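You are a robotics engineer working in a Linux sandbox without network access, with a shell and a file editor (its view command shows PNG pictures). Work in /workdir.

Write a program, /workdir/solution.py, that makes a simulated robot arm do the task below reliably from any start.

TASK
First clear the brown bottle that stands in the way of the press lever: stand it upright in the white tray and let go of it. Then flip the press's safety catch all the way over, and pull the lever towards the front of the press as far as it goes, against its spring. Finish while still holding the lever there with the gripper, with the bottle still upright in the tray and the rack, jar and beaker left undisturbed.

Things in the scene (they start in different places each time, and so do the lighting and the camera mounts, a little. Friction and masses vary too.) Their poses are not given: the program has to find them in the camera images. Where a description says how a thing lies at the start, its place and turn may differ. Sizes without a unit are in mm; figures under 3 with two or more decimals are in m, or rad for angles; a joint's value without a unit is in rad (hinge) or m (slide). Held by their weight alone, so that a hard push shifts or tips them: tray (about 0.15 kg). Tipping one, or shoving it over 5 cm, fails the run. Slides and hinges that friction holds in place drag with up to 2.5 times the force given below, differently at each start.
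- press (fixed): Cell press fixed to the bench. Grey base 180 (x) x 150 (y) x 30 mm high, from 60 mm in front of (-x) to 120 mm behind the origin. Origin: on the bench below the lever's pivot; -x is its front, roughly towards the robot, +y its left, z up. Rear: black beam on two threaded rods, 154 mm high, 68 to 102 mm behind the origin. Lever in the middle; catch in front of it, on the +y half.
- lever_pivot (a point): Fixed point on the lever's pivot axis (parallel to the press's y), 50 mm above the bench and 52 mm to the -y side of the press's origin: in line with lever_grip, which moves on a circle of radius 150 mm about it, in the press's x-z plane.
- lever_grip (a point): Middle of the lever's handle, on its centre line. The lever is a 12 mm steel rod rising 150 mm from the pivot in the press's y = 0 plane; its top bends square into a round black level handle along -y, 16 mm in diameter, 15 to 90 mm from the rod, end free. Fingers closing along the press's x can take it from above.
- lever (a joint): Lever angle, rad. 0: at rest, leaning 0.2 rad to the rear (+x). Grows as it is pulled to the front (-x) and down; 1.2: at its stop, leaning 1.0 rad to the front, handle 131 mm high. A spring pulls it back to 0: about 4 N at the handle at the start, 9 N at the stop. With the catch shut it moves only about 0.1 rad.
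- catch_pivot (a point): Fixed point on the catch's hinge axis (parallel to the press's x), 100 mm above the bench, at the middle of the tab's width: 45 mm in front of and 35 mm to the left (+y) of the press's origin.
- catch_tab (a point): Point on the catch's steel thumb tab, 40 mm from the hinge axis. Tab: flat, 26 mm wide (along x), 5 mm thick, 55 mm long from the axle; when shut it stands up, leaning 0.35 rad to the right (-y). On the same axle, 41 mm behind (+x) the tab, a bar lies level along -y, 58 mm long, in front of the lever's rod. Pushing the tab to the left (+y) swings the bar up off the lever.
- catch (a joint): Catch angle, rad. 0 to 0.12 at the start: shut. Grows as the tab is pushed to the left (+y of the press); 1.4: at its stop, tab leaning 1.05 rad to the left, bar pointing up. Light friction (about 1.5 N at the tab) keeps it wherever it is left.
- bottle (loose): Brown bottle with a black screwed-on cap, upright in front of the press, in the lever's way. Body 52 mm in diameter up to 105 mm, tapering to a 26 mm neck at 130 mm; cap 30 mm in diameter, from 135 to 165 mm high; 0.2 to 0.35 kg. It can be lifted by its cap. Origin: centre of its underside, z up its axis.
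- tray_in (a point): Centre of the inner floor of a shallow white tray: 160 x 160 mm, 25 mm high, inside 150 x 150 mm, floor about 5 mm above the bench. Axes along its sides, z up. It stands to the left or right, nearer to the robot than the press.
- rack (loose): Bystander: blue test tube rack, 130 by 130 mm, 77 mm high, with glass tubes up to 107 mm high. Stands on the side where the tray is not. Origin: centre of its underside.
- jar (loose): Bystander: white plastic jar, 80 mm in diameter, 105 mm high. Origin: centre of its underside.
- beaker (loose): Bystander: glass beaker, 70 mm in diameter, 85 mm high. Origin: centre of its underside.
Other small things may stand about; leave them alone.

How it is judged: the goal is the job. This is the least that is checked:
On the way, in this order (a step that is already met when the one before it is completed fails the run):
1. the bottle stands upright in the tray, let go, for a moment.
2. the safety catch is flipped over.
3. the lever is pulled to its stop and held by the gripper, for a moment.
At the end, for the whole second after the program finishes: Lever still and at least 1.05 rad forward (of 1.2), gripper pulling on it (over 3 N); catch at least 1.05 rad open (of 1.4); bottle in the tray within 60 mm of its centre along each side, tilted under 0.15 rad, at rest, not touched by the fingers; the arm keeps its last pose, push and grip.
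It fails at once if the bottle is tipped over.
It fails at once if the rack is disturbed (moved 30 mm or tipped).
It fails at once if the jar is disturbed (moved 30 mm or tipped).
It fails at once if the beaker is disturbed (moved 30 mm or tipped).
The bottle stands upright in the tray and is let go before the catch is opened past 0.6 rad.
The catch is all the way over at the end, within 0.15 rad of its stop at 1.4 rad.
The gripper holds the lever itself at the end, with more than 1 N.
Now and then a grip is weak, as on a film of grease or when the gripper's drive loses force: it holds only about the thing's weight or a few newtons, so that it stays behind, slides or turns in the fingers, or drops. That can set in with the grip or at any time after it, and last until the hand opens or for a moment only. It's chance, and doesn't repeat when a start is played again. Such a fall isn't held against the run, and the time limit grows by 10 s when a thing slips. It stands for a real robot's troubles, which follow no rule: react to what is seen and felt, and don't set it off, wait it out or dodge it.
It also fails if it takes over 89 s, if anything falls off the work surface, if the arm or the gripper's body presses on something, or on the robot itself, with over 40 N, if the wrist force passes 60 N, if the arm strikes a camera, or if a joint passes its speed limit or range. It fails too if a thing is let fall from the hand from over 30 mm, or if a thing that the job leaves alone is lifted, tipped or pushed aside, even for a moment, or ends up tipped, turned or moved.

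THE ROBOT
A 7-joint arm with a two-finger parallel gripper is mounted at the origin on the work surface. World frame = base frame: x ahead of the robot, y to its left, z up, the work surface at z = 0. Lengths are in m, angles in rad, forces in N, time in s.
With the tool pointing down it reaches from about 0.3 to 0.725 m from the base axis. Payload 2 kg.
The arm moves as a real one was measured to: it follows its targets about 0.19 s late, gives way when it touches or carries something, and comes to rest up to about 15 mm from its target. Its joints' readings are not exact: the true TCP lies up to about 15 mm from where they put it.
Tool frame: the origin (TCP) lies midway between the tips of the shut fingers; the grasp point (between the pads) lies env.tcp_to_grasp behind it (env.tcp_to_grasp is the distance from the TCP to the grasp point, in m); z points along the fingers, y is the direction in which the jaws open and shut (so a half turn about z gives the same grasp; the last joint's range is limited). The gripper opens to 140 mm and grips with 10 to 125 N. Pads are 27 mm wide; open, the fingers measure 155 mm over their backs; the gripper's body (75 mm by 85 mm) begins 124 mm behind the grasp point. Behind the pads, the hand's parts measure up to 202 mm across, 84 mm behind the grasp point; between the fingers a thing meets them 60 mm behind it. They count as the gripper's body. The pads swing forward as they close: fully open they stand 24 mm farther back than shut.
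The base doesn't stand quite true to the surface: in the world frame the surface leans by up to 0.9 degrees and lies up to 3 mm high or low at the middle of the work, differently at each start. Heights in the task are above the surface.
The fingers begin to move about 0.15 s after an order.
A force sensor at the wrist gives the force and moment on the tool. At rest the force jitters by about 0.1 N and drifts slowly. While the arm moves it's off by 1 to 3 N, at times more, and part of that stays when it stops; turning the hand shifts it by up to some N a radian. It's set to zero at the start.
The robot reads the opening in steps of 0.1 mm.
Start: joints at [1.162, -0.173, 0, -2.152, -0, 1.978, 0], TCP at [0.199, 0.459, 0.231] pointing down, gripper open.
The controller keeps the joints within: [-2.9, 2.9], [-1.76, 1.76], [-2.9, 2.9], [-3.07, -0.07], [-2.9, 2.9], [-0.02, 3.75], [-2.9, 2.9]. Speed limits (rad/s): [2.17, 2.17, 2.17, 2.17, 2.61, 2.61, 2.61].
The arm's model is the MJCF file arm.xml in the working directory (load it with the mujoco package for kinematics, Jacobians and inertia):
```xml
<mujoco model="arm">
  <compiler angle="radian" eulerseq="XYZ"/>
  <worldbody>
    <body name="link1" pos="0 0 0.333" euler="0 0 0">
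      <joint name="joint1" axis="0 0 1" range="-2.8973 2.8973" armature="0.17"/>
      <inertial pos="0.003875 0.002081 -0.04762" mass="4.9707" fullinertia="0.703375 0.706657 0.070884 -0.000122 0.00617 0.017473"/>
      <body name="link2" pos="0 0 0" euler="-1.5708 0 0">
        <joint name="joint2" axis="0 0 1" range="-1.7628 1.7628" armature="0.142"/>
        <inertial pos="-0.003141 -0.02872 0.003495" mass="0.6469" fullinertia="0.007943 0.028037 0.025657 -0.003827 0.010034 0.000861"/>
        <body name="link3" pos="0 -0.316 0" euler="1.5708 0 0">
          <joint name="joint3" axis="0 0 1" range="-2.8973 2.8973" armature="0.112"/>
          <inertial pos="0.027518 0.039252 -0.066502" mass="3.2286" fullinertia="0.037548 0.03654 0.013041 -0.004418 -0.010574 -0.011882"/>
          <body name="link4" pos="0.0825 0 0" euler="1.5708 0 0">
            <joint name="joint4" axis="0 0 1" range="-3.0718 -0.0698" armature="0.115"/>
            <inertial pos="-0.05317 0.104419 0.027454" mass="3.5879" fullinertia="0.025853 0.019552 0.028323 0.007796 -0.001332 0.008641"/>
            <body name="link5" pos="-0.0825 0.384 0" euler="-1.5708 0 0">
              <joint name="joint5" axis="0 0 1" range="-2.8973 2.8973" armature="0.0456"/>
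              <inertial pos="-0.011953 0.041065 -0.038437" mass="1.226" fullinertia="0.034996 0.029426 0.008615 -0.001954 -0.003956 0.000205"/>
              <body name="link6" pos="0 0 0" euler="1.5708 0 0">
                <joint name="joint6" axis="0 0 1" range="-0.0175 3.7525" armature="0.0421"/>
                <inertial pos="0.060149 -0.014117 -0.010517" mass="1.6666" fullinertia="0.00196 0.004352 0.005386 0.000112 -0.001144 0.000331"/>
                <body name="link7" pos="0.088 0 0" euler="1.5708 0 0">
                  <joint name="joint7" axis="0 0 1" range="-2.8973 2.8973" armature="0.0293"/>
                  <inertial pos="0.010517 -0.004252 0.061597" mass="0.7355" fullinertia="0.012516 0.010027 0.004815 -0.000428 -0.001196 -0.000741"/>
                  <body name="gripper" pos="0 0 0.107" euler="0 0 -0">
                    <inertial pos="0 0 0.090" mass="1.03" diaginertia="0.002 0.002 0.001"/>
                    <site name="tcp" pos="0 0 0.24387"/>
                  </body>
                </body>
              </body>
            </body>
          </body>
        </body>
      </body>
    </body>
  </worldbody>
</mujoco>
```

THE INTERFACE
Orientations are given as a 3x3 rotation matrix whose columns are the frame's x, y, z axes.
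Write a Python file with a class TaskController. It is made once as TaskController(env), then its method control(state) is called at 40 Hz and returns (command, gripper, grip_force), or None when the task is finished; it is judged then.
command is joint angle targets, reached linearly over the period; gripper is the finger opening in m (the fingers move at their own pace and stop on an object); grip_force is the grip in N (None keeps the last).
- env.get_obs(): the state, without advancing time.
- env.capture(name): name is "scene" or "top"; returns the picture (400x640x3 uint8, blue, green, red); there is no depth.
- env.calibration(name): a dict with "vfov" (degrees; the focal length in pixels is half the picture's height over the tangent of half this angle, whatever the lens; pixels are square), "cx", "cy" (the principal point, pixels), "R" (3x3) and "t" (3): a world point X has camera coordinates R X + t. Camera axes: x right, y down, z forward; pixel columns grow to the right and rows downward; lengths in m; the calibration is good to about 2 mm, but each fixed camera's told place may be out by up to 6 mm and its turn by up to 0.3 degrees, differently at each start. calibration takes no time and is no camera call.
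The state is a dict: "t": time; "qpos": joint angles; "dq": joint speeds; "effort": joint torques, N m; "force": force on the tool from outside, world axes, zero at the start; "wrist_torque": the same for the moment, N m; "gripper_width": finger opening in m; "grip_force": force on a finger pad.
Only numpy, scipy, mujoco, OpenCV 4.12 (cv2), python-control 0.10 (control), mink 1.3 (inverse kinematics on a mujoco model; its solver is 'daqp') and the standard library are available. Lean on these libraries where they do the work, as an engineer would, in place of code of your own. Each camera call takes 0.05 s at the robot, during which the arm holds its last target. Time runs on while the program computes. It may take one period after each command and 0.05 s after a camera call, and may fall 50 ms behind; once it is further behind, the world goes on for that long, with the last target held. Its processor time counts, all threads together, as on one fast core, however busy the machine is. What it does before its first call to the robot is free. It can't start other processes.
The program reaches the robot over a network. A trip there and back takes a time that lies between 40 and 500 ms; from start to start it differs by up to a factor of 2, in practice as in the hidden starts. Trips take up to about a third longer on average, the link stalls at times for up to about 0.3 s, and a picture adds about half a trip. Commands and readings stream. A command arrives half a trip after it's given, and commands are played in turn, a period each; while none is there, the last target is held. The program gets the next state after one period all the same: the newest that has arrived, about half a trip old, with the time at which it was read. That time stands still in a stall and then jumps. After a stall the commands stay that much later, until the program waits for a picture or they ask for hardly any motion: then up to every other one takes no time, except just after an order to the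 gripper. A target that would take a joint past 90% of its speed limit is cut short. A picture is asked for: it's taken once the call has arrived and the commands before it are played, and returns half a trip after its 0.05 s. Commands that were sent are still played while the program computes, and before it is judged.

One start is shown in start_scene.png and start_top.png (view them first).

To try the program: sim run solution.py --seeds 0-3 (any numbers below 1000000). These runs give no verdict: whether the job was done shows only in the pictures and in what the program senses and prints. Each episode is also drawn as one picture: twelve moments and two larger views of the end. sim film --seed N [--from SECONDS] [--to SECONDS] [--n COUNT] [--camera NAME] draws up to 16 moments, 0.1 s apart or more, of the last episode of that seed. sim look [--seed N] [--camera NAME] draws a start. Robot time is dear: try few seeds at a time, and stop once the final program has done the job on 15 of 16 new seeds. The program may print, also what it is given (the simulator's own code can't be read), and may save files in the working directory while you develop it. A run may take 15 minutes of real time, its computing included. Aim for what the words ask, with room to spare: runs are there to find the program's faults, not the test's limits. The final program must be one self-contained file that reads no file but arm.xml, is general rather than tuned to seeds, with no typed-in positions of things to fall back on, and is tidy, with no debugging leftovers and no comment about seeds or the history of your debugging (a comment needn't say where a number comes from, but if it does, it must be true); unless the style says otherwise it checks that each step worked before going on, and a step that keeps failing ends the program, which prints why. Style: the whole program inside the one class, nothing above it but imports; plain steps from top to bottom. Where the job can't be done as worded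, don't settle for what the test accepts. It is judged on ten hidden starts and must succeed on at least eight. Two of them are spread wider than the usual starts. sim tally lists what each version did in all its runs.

View /workdir/start_scene.png

View /workdir/start_top.png

```bash
cd /workdir; ls -la; sim --help; nproc; python -V
```

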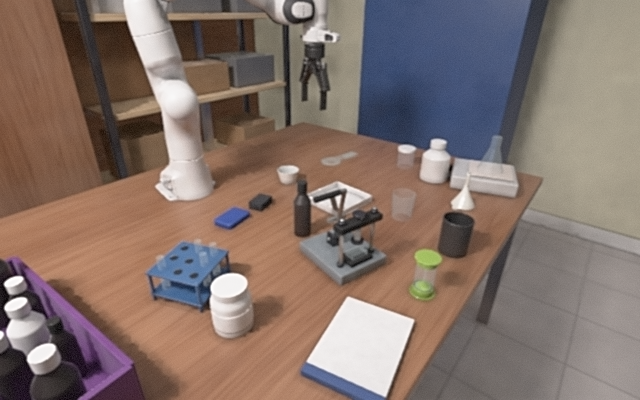

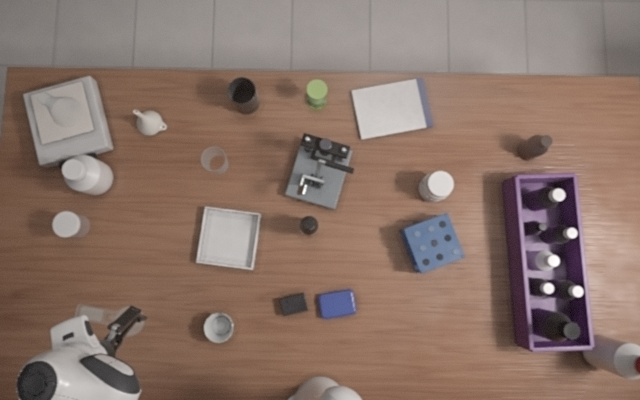

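```text
total 684
drwxr-xr-x  3 agent agent   4096 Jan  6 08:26 .
drwxr-xr-x 23 root  root    4096 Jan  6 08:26 ..
-rw-r--r--  1 agent agent   2534 Jan  1  1970 arm.xml
drwxr-xr-x  2 agent agent   4096 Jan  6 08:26 pics
-rw-r--r--  1 agent agent 368482 Jan  1  1970 start_scene.png
-rw-r--r--  1 agent agent 312329 Jan  1  1970 start_top.png
usage: sim [-h] {run,look,film,tally} ...

positional arguments:
  {run,look,film,tally}

options:
  -h, --help            show this help message and exit
4
Python 3.13.15
```

```bash
cd /workdir; for c in run look film tally; do sim $c --help; done; ls pics; sim look --seed 1; sim look --seed 1 --camera top; ls -R pics; pip list 2>/dev/null
```

```text
usage: sim run [-h] [--seeds SEEDS] [--film] program

positional arguments:
  program

options:
  -h, --help     show this help message and exit
  --seeds SEEDS
  --film
usage: sim look [-h] [--seed SEED] [--camera CAMERA]

options:
  -h, --help       show this help message and exit
  --seed SEED
  --camera CAMERA
usage: sim film [-h] [--seed SEED] [--from START] [--to STOP] [--n N]
                [--camera CAMERA]

options:
  -h, --help       show this help message and exit
  --seed SEED
  --from START
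  --to STOP
  --n N
  --camera CAMERA
usage: sim tally [-h] [program]

positional arguments:
  program

options:
  -h, --help  show this help message and exit
picture: /workdir/pics/look_1.png
picture: /workdir/pics/look_2.png
pics:
look_1.png
look_2.png
```

View /workdir/pics/look_1.png

View /workdir/pics/look_2.png

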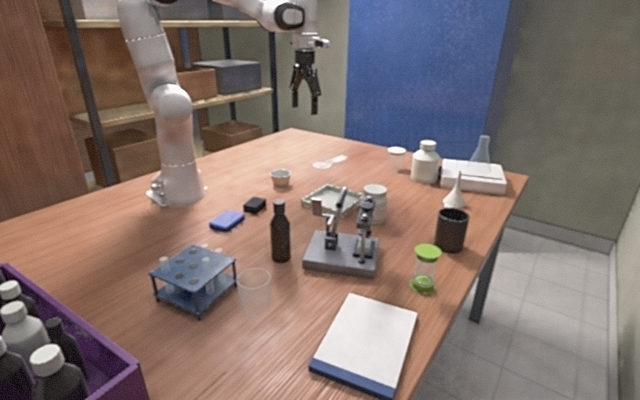

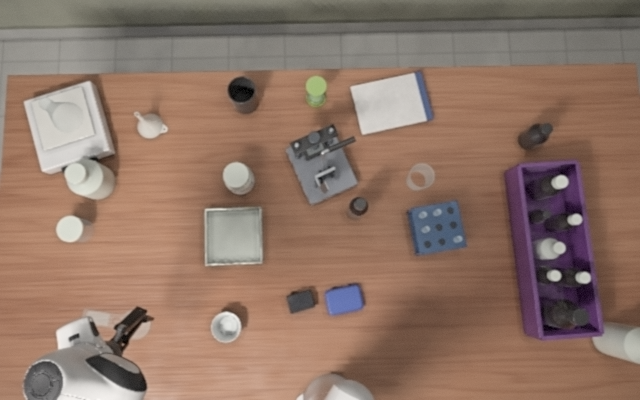

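```bash
cd /workdir; mkdir -p data dev; cat > dev/grab.py <<'E'
import numpy as np, pickle, time, os
class TaskController:
    def __init__(s, env):
        s.env=env
        d={}
        d['obs']=env.get_obs()
        for c in ('top','scene'):
            d[c]=[env.capture(c) for _ in range(2)]
            d[c+'_cal']=env.calibration(c)
        d['obs2']=env.get_obs()
        n=len([f for f in os.listdir('/workdir/data') if f.startswith('g')])
        pickle.dump(d,open('/workdir/data/g%d_%d.pkl'%(n,os.getpid()),'wb'))
        print(n,env.tcp_to_grasp,d['obs'],d['obs2']['t'],d['top_cal'],d['scene_cal'], [a for a in dir(env) if a[0]!='_'])
    def control(s,st): return None
E
time sim run dev/grab.py --seeds 0-1; ls data
```

```text
seed 0: ran (1.82 s)
  peaks (forces smoothed over 0.04 s; joint_speed as a share of its limit): {'wrist_N': 0.05, 'joint_speed': 0.0}
  printed:
    1 0.0188 {'t': 0.0, 'qpos': array([ 1.16198250e+00, -1.73864239e-01, -8.07569752e-05, -2.15130455e+00,
           -1.49823129e-07,  1.97832303e+00,  3.28556627e-05]), 'dq': array([-5.43016699e-04,  1.91232883e-04, -5.52270757e-04,  3.37264957e-05,
            3.51396356e-04,  7.09490938e-04, -1.51276588e-05]), 'effort': array([ -0.1315259 , -25.53063372,  -0.2530071 ,  23.69292367,
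             0.64809976,   2.4756121 ,   0.04762974]), 'force': array([0., 0., 0.]), 'wrist_torque': array([-0.00338372, -0.00218871, -0.00508965]), 'grip_force': 0.0, 'gripper_width': 0.140052} 0.5 {'vfov': 42.92276661020383, 'cx': 313.79374353947503, 'cy': 195.42963080452006, 'R': array([[-0.00733012, -0.99994922, -0.00691607],
           [-0.99122761,  0.00817855, -0.13191263],
           [ 0.13196249,  0.00588846, -0.99123722]]), 't': array([0.03170109, 0.56148151, 1.38047858])} {'vfov': 56.878633926859905, 'cx': 315.72650456682675, 'cy': 197.48416573485133, 'R': array([[ 0.80279526,  0.59622184,  0.00626866],
           [ 0.27785233, -0.36477656, -0.888671  ],
           [-0.5275584 ,  0.71516262, -0.45850252]]), 't': array([-0.45651074, -0.01721171,  1.31310879])} ['PlanningError', 'calibration', 'capture', 'get_obs', 'tcp_to_grasp']
seed 1: ran (2.07 s)
  peaks (forces smoothed over 0.04 s; joint_speed as a share of its limit): {'wrist_N': 0.03, 'joint_speed': 0.0}
  printed:
    0 0.0188 {'t': 0.0, 'qpos': array([ 1.16200366e+00, -1.73834547e-01, -5.68069987e-05, -2.15132331e+00,
            5.63923064e-06,  1.97838029e+00, -8.73379439e-06]), 'dq': array([-0.00052538,  0.00027881,  0.00103912,  0.00129818,  0.00103129,
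           -0.00014129,  0.00030806]), 'effort': array([ -0.3380826 , -25.08812123,  -0.47428604,  23.83397294,
             0.69555865,   2.53082213,   0.04849675]), 'force': array([0., 0., 0.]), 'wrist_torque': array([ 0.00502252, -0.01149129,  0.00339981]), 'grip_force': 0.0, 'gripper_width': 0.140052} 0.725 {'vfov': 42.92276661020383, 'cx': 313.79374353947503, 'cy': 195.42963080452006, 'R': array([[-2.00476678e-02, -9.99794386e-01, -3.04581541e-03],
           [-9.91626636e-01,  2.02724233e-02, -1.27536835e-01],
           [ 1.27572358e-01,  4.63495596e-04, -9.91829158e-01]]), 't': array([0.05476215, 0.55750598, 1.4033688 ])} {'vfov': 56.878633926859905, 'cx': 315.72650456682675, 'cy': 197.48416573485133, 'R': array([[ 0.81033391,  0.5859637 , -0.00234598],
           [ 0.24545691, -0.3430743 , -0.90667025],
           [-0.53208069,  0.73412981, -0.42183357]]), 't': array([-0.46475205, -0.00259976,  1.30853247])} ['PlanningError', 'calibration', 'capture', 'get_obs', 'tcp_to_grasp']
2 run
g0_1041.pkl
g1_1040.pkl

real	0m5.282s
user	0m0.031s
sys	0m0.012s
```

```bash
cd /workdir; mv data/g0_* data/s1.pkl; mv data/g1_* data/s0.pkl; cat > dev/grab.py <<'E'
import numpy as np, pickle, time, os
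class TaskController:
    def __init__(s, env):
        d={}
        for c in ('top','scene'):
            d[c]=[env.capture(c) for _ in range(2)]
            d[c+'_cal']=env.calibration(c)
        f='/workdir/data/g%d.pkl'%os.getpid()
        pickle.dump(d,open(f,'wb'))
        print('FILE',f)
    def control(s,st): return None
E
sim run dev/grab.py --seeds 2-19 > dev/o.txt; awk '/^seed/{s=$2;sub(":","",s)} /FILE/{system("mv "$2" data/s"s".pkl")}' dev/o.txt; ls data
cat > dev/mont.py <<'E'
import pickle,cv2,numpy as np
D=[pickle.load(open(f'data/s{i}.pkl','rb')) for i in range(20)]
for c,(x0,x1,y0,y1) in (('top',(150,510,70,330)),('scene',(120,480,120,380))):
    ims=[d[c][0][y0:y1,x0:x1] for d in D]
    cv2.imwrite(f'dev/m_{c}.png',np.vstack([np.hstack(ims[i*5:i*5+5]) for i in range(4)]))
for d in D: print([np.round(-d[c]['R'].T@d[c]['t'],3) for c in ('top_cal','scene_cal')], d['top_cal']['vfov'],d['top_cal']['cx'])
E
python dev/mont.py
```

View /workdir/dev/m_top.png

View /workdir/dev/m_scene.png

```text
s0.pkl
s1.pkl
s10.pkl
s11.pkl
s12.pkl
s13.pkl
s14.pkl
s15.pkl
s16.pkl
s17.pkl
s18.pkl
s19.pkl
s2.pkl
s3.pkl
s4.pkl
s5.pkl
s6.pkl
s7.pkl
s8.pkl
s9.pkl
[array([0.375, 0.019, 1.443]), array([ 1.064, -0.673,  0.59 ])] 42.92276661020383 313.79374353947503
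[array([0.375, 0.043, 1.463]), array([ 1.073, -0.689,  0.549])] 42.92276661020383 313.79374353947503
[array([0.364, 0.043, 1.465]), array([ 1.082, -0.668,  0.572])] 42.92276661020383 313.79374353947503
[array([0.359, 0.035, 1.462]), array([ 1.074, -0.68 ,  0.583])] 42.92276661020383 313.79374353947503
[array([0.371, 0.032, 1.469]), array([ 1.085, -0.651,  0.58 ])] 42.92276661020383 313.79374353947503
[array([0.367, 0.035, 1.451]), array([ 1.07 , -0.688,  0.569])] 42.92276661020383 313.79374353947503
[array([0.409, 0.024, 1.458]), array([ 1.072, -0.676,  0.58 ])] 42.92276661020383 313.79374353947503
[array([0.343, 0.015, 1.445]), array([ 1.054, -0.692,  0.55 ])] 42.92276661020383 313.79374353947503
[array([0.396, 0.052, 1.458]), array([ 1.1  , -0.668,  0.551])] 42.92276661020383 313.79374353947503
[array([0.382, 0.049, 1.467]), array([ 1.077, -0.658,  0.563])] 42.92276661020383 313.79374353947503
[array([0.409, 0.024, 1.474]), array([ 1.073, -0.667,  0.569])] 42.92276661020383 313.79374353947503
[array([0.355, 0.041, 1.468]), array([ 1.055, -0.649,  0.582])] 42.92276661020383 313.79374353947503
[array([0.362, 0.059, 1.454]), array([ 1.064, -0.658,  0.6  ])] 42.92276661020383 313.79374353947503
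[array([0.404, 0.033, 1.469]), array([ 1.093, -0.669,  0.575])] 42.92276661020383 313.79374353947503
[array([0.378, 0.049, 1.457]), array([ 1.079, -0.675,  0.58 ])] 42.92276661020383 313.79374353947503
[array([0.36 , 0.029, 1.463]), array([ 1.064, -0.699,  0.555])] 42.92276661020383 313.79374353947503
[array([0.371, 0.028, 1.466]), array([ 1.089, -0.668,  0.571])] 42.92276661020383 313.79374353947503
[array([0.39 , 0.036, 1.452]), array([ 1.075, -0.69 ,  0.572])] 42.92276661020383 313.79374353947503
[array([0.359, 0.021, 1.464]), array([ 1.069, -0.666,  0.566])] 42.92276661020383 313.79374353947503
[array([0.378, 0.023, 1.459]), array([ 1.088, -0.679,  0.568])] 42.92276661020383 313.79374353947503
```

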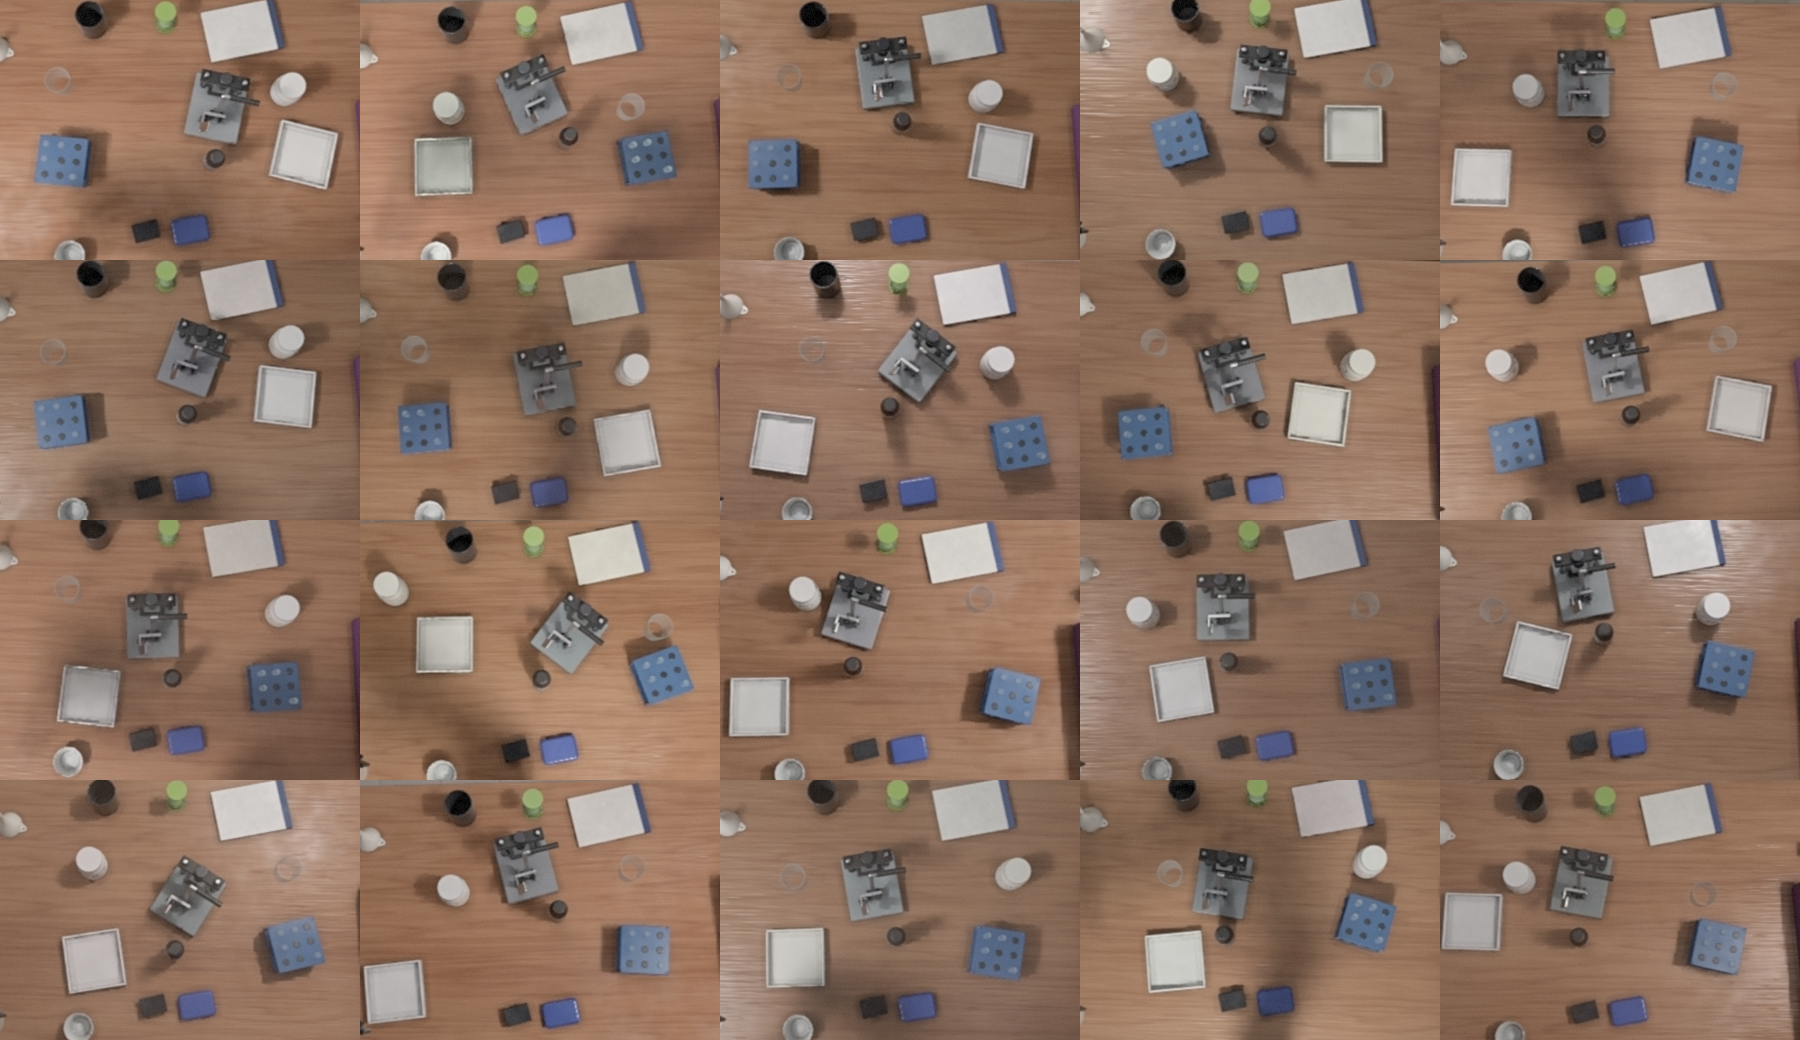

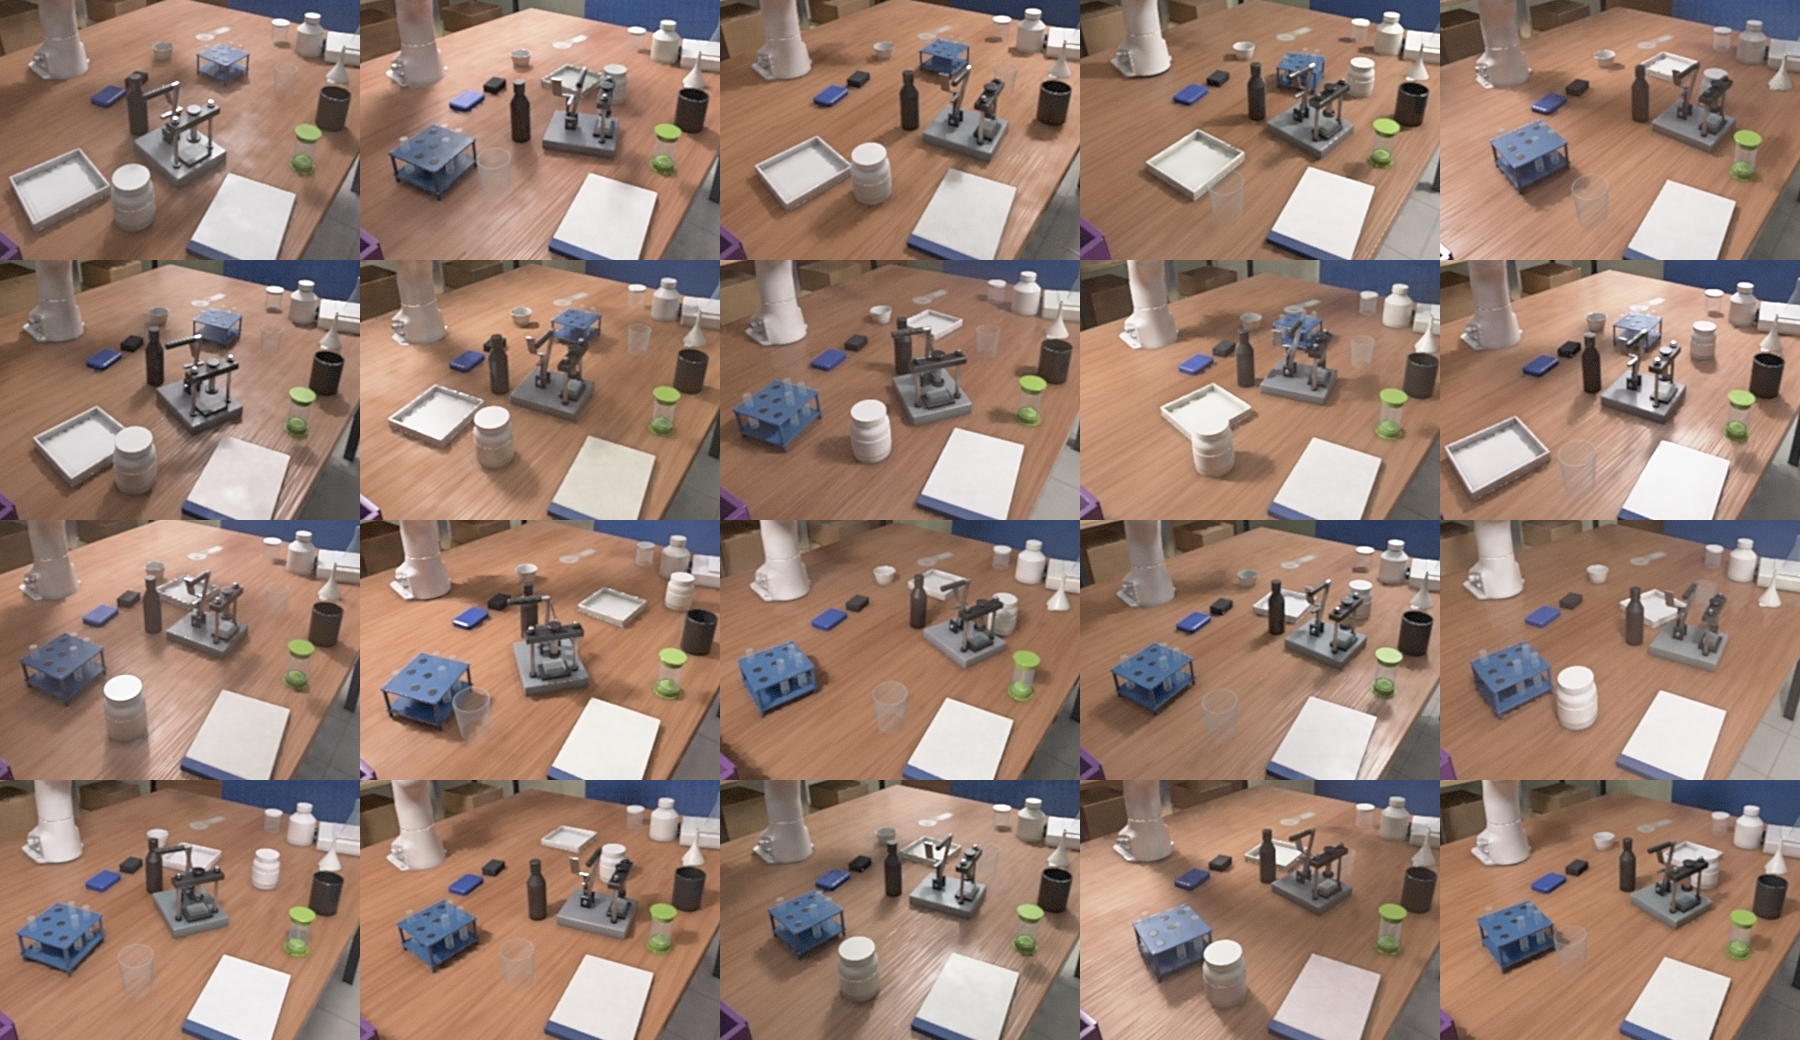

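```bash
cd /workdir; cat > dev/zoom.py <<'E'
import pickle,cv2,numpy as np
rows=[]
for s,(tx,ty),(sx,sy) in ((1,(325,170),(325,230)),(11,(360,180),(310,245)),(16,(320,160),(335,225)),(3,(330,160),(335,225))):
    d=pickle.load(open(f'data/s{s}.pkl','rb'))
    a=np.mean(d['top'],0)[ty-55:ty+55,tx-55:tx+55];b=np.mean(d['scene'],0)[sy-60:sy+60,sx-60:sx+60]
    f=lambda a:cv2.resize((255*(a/255)**.7).astype('uint8'),(480,480),interpolation=cv2.INTER_CUBIC)
    rows.append(np.vstack([f(a),f(b)]))
cv2.imwrite('dev/z.png',np.hstack(rows))
E
python dev/zoom.py; ls pics
```

View /workdir/dev/z.png

```text
look_1.png
look_2.png
```

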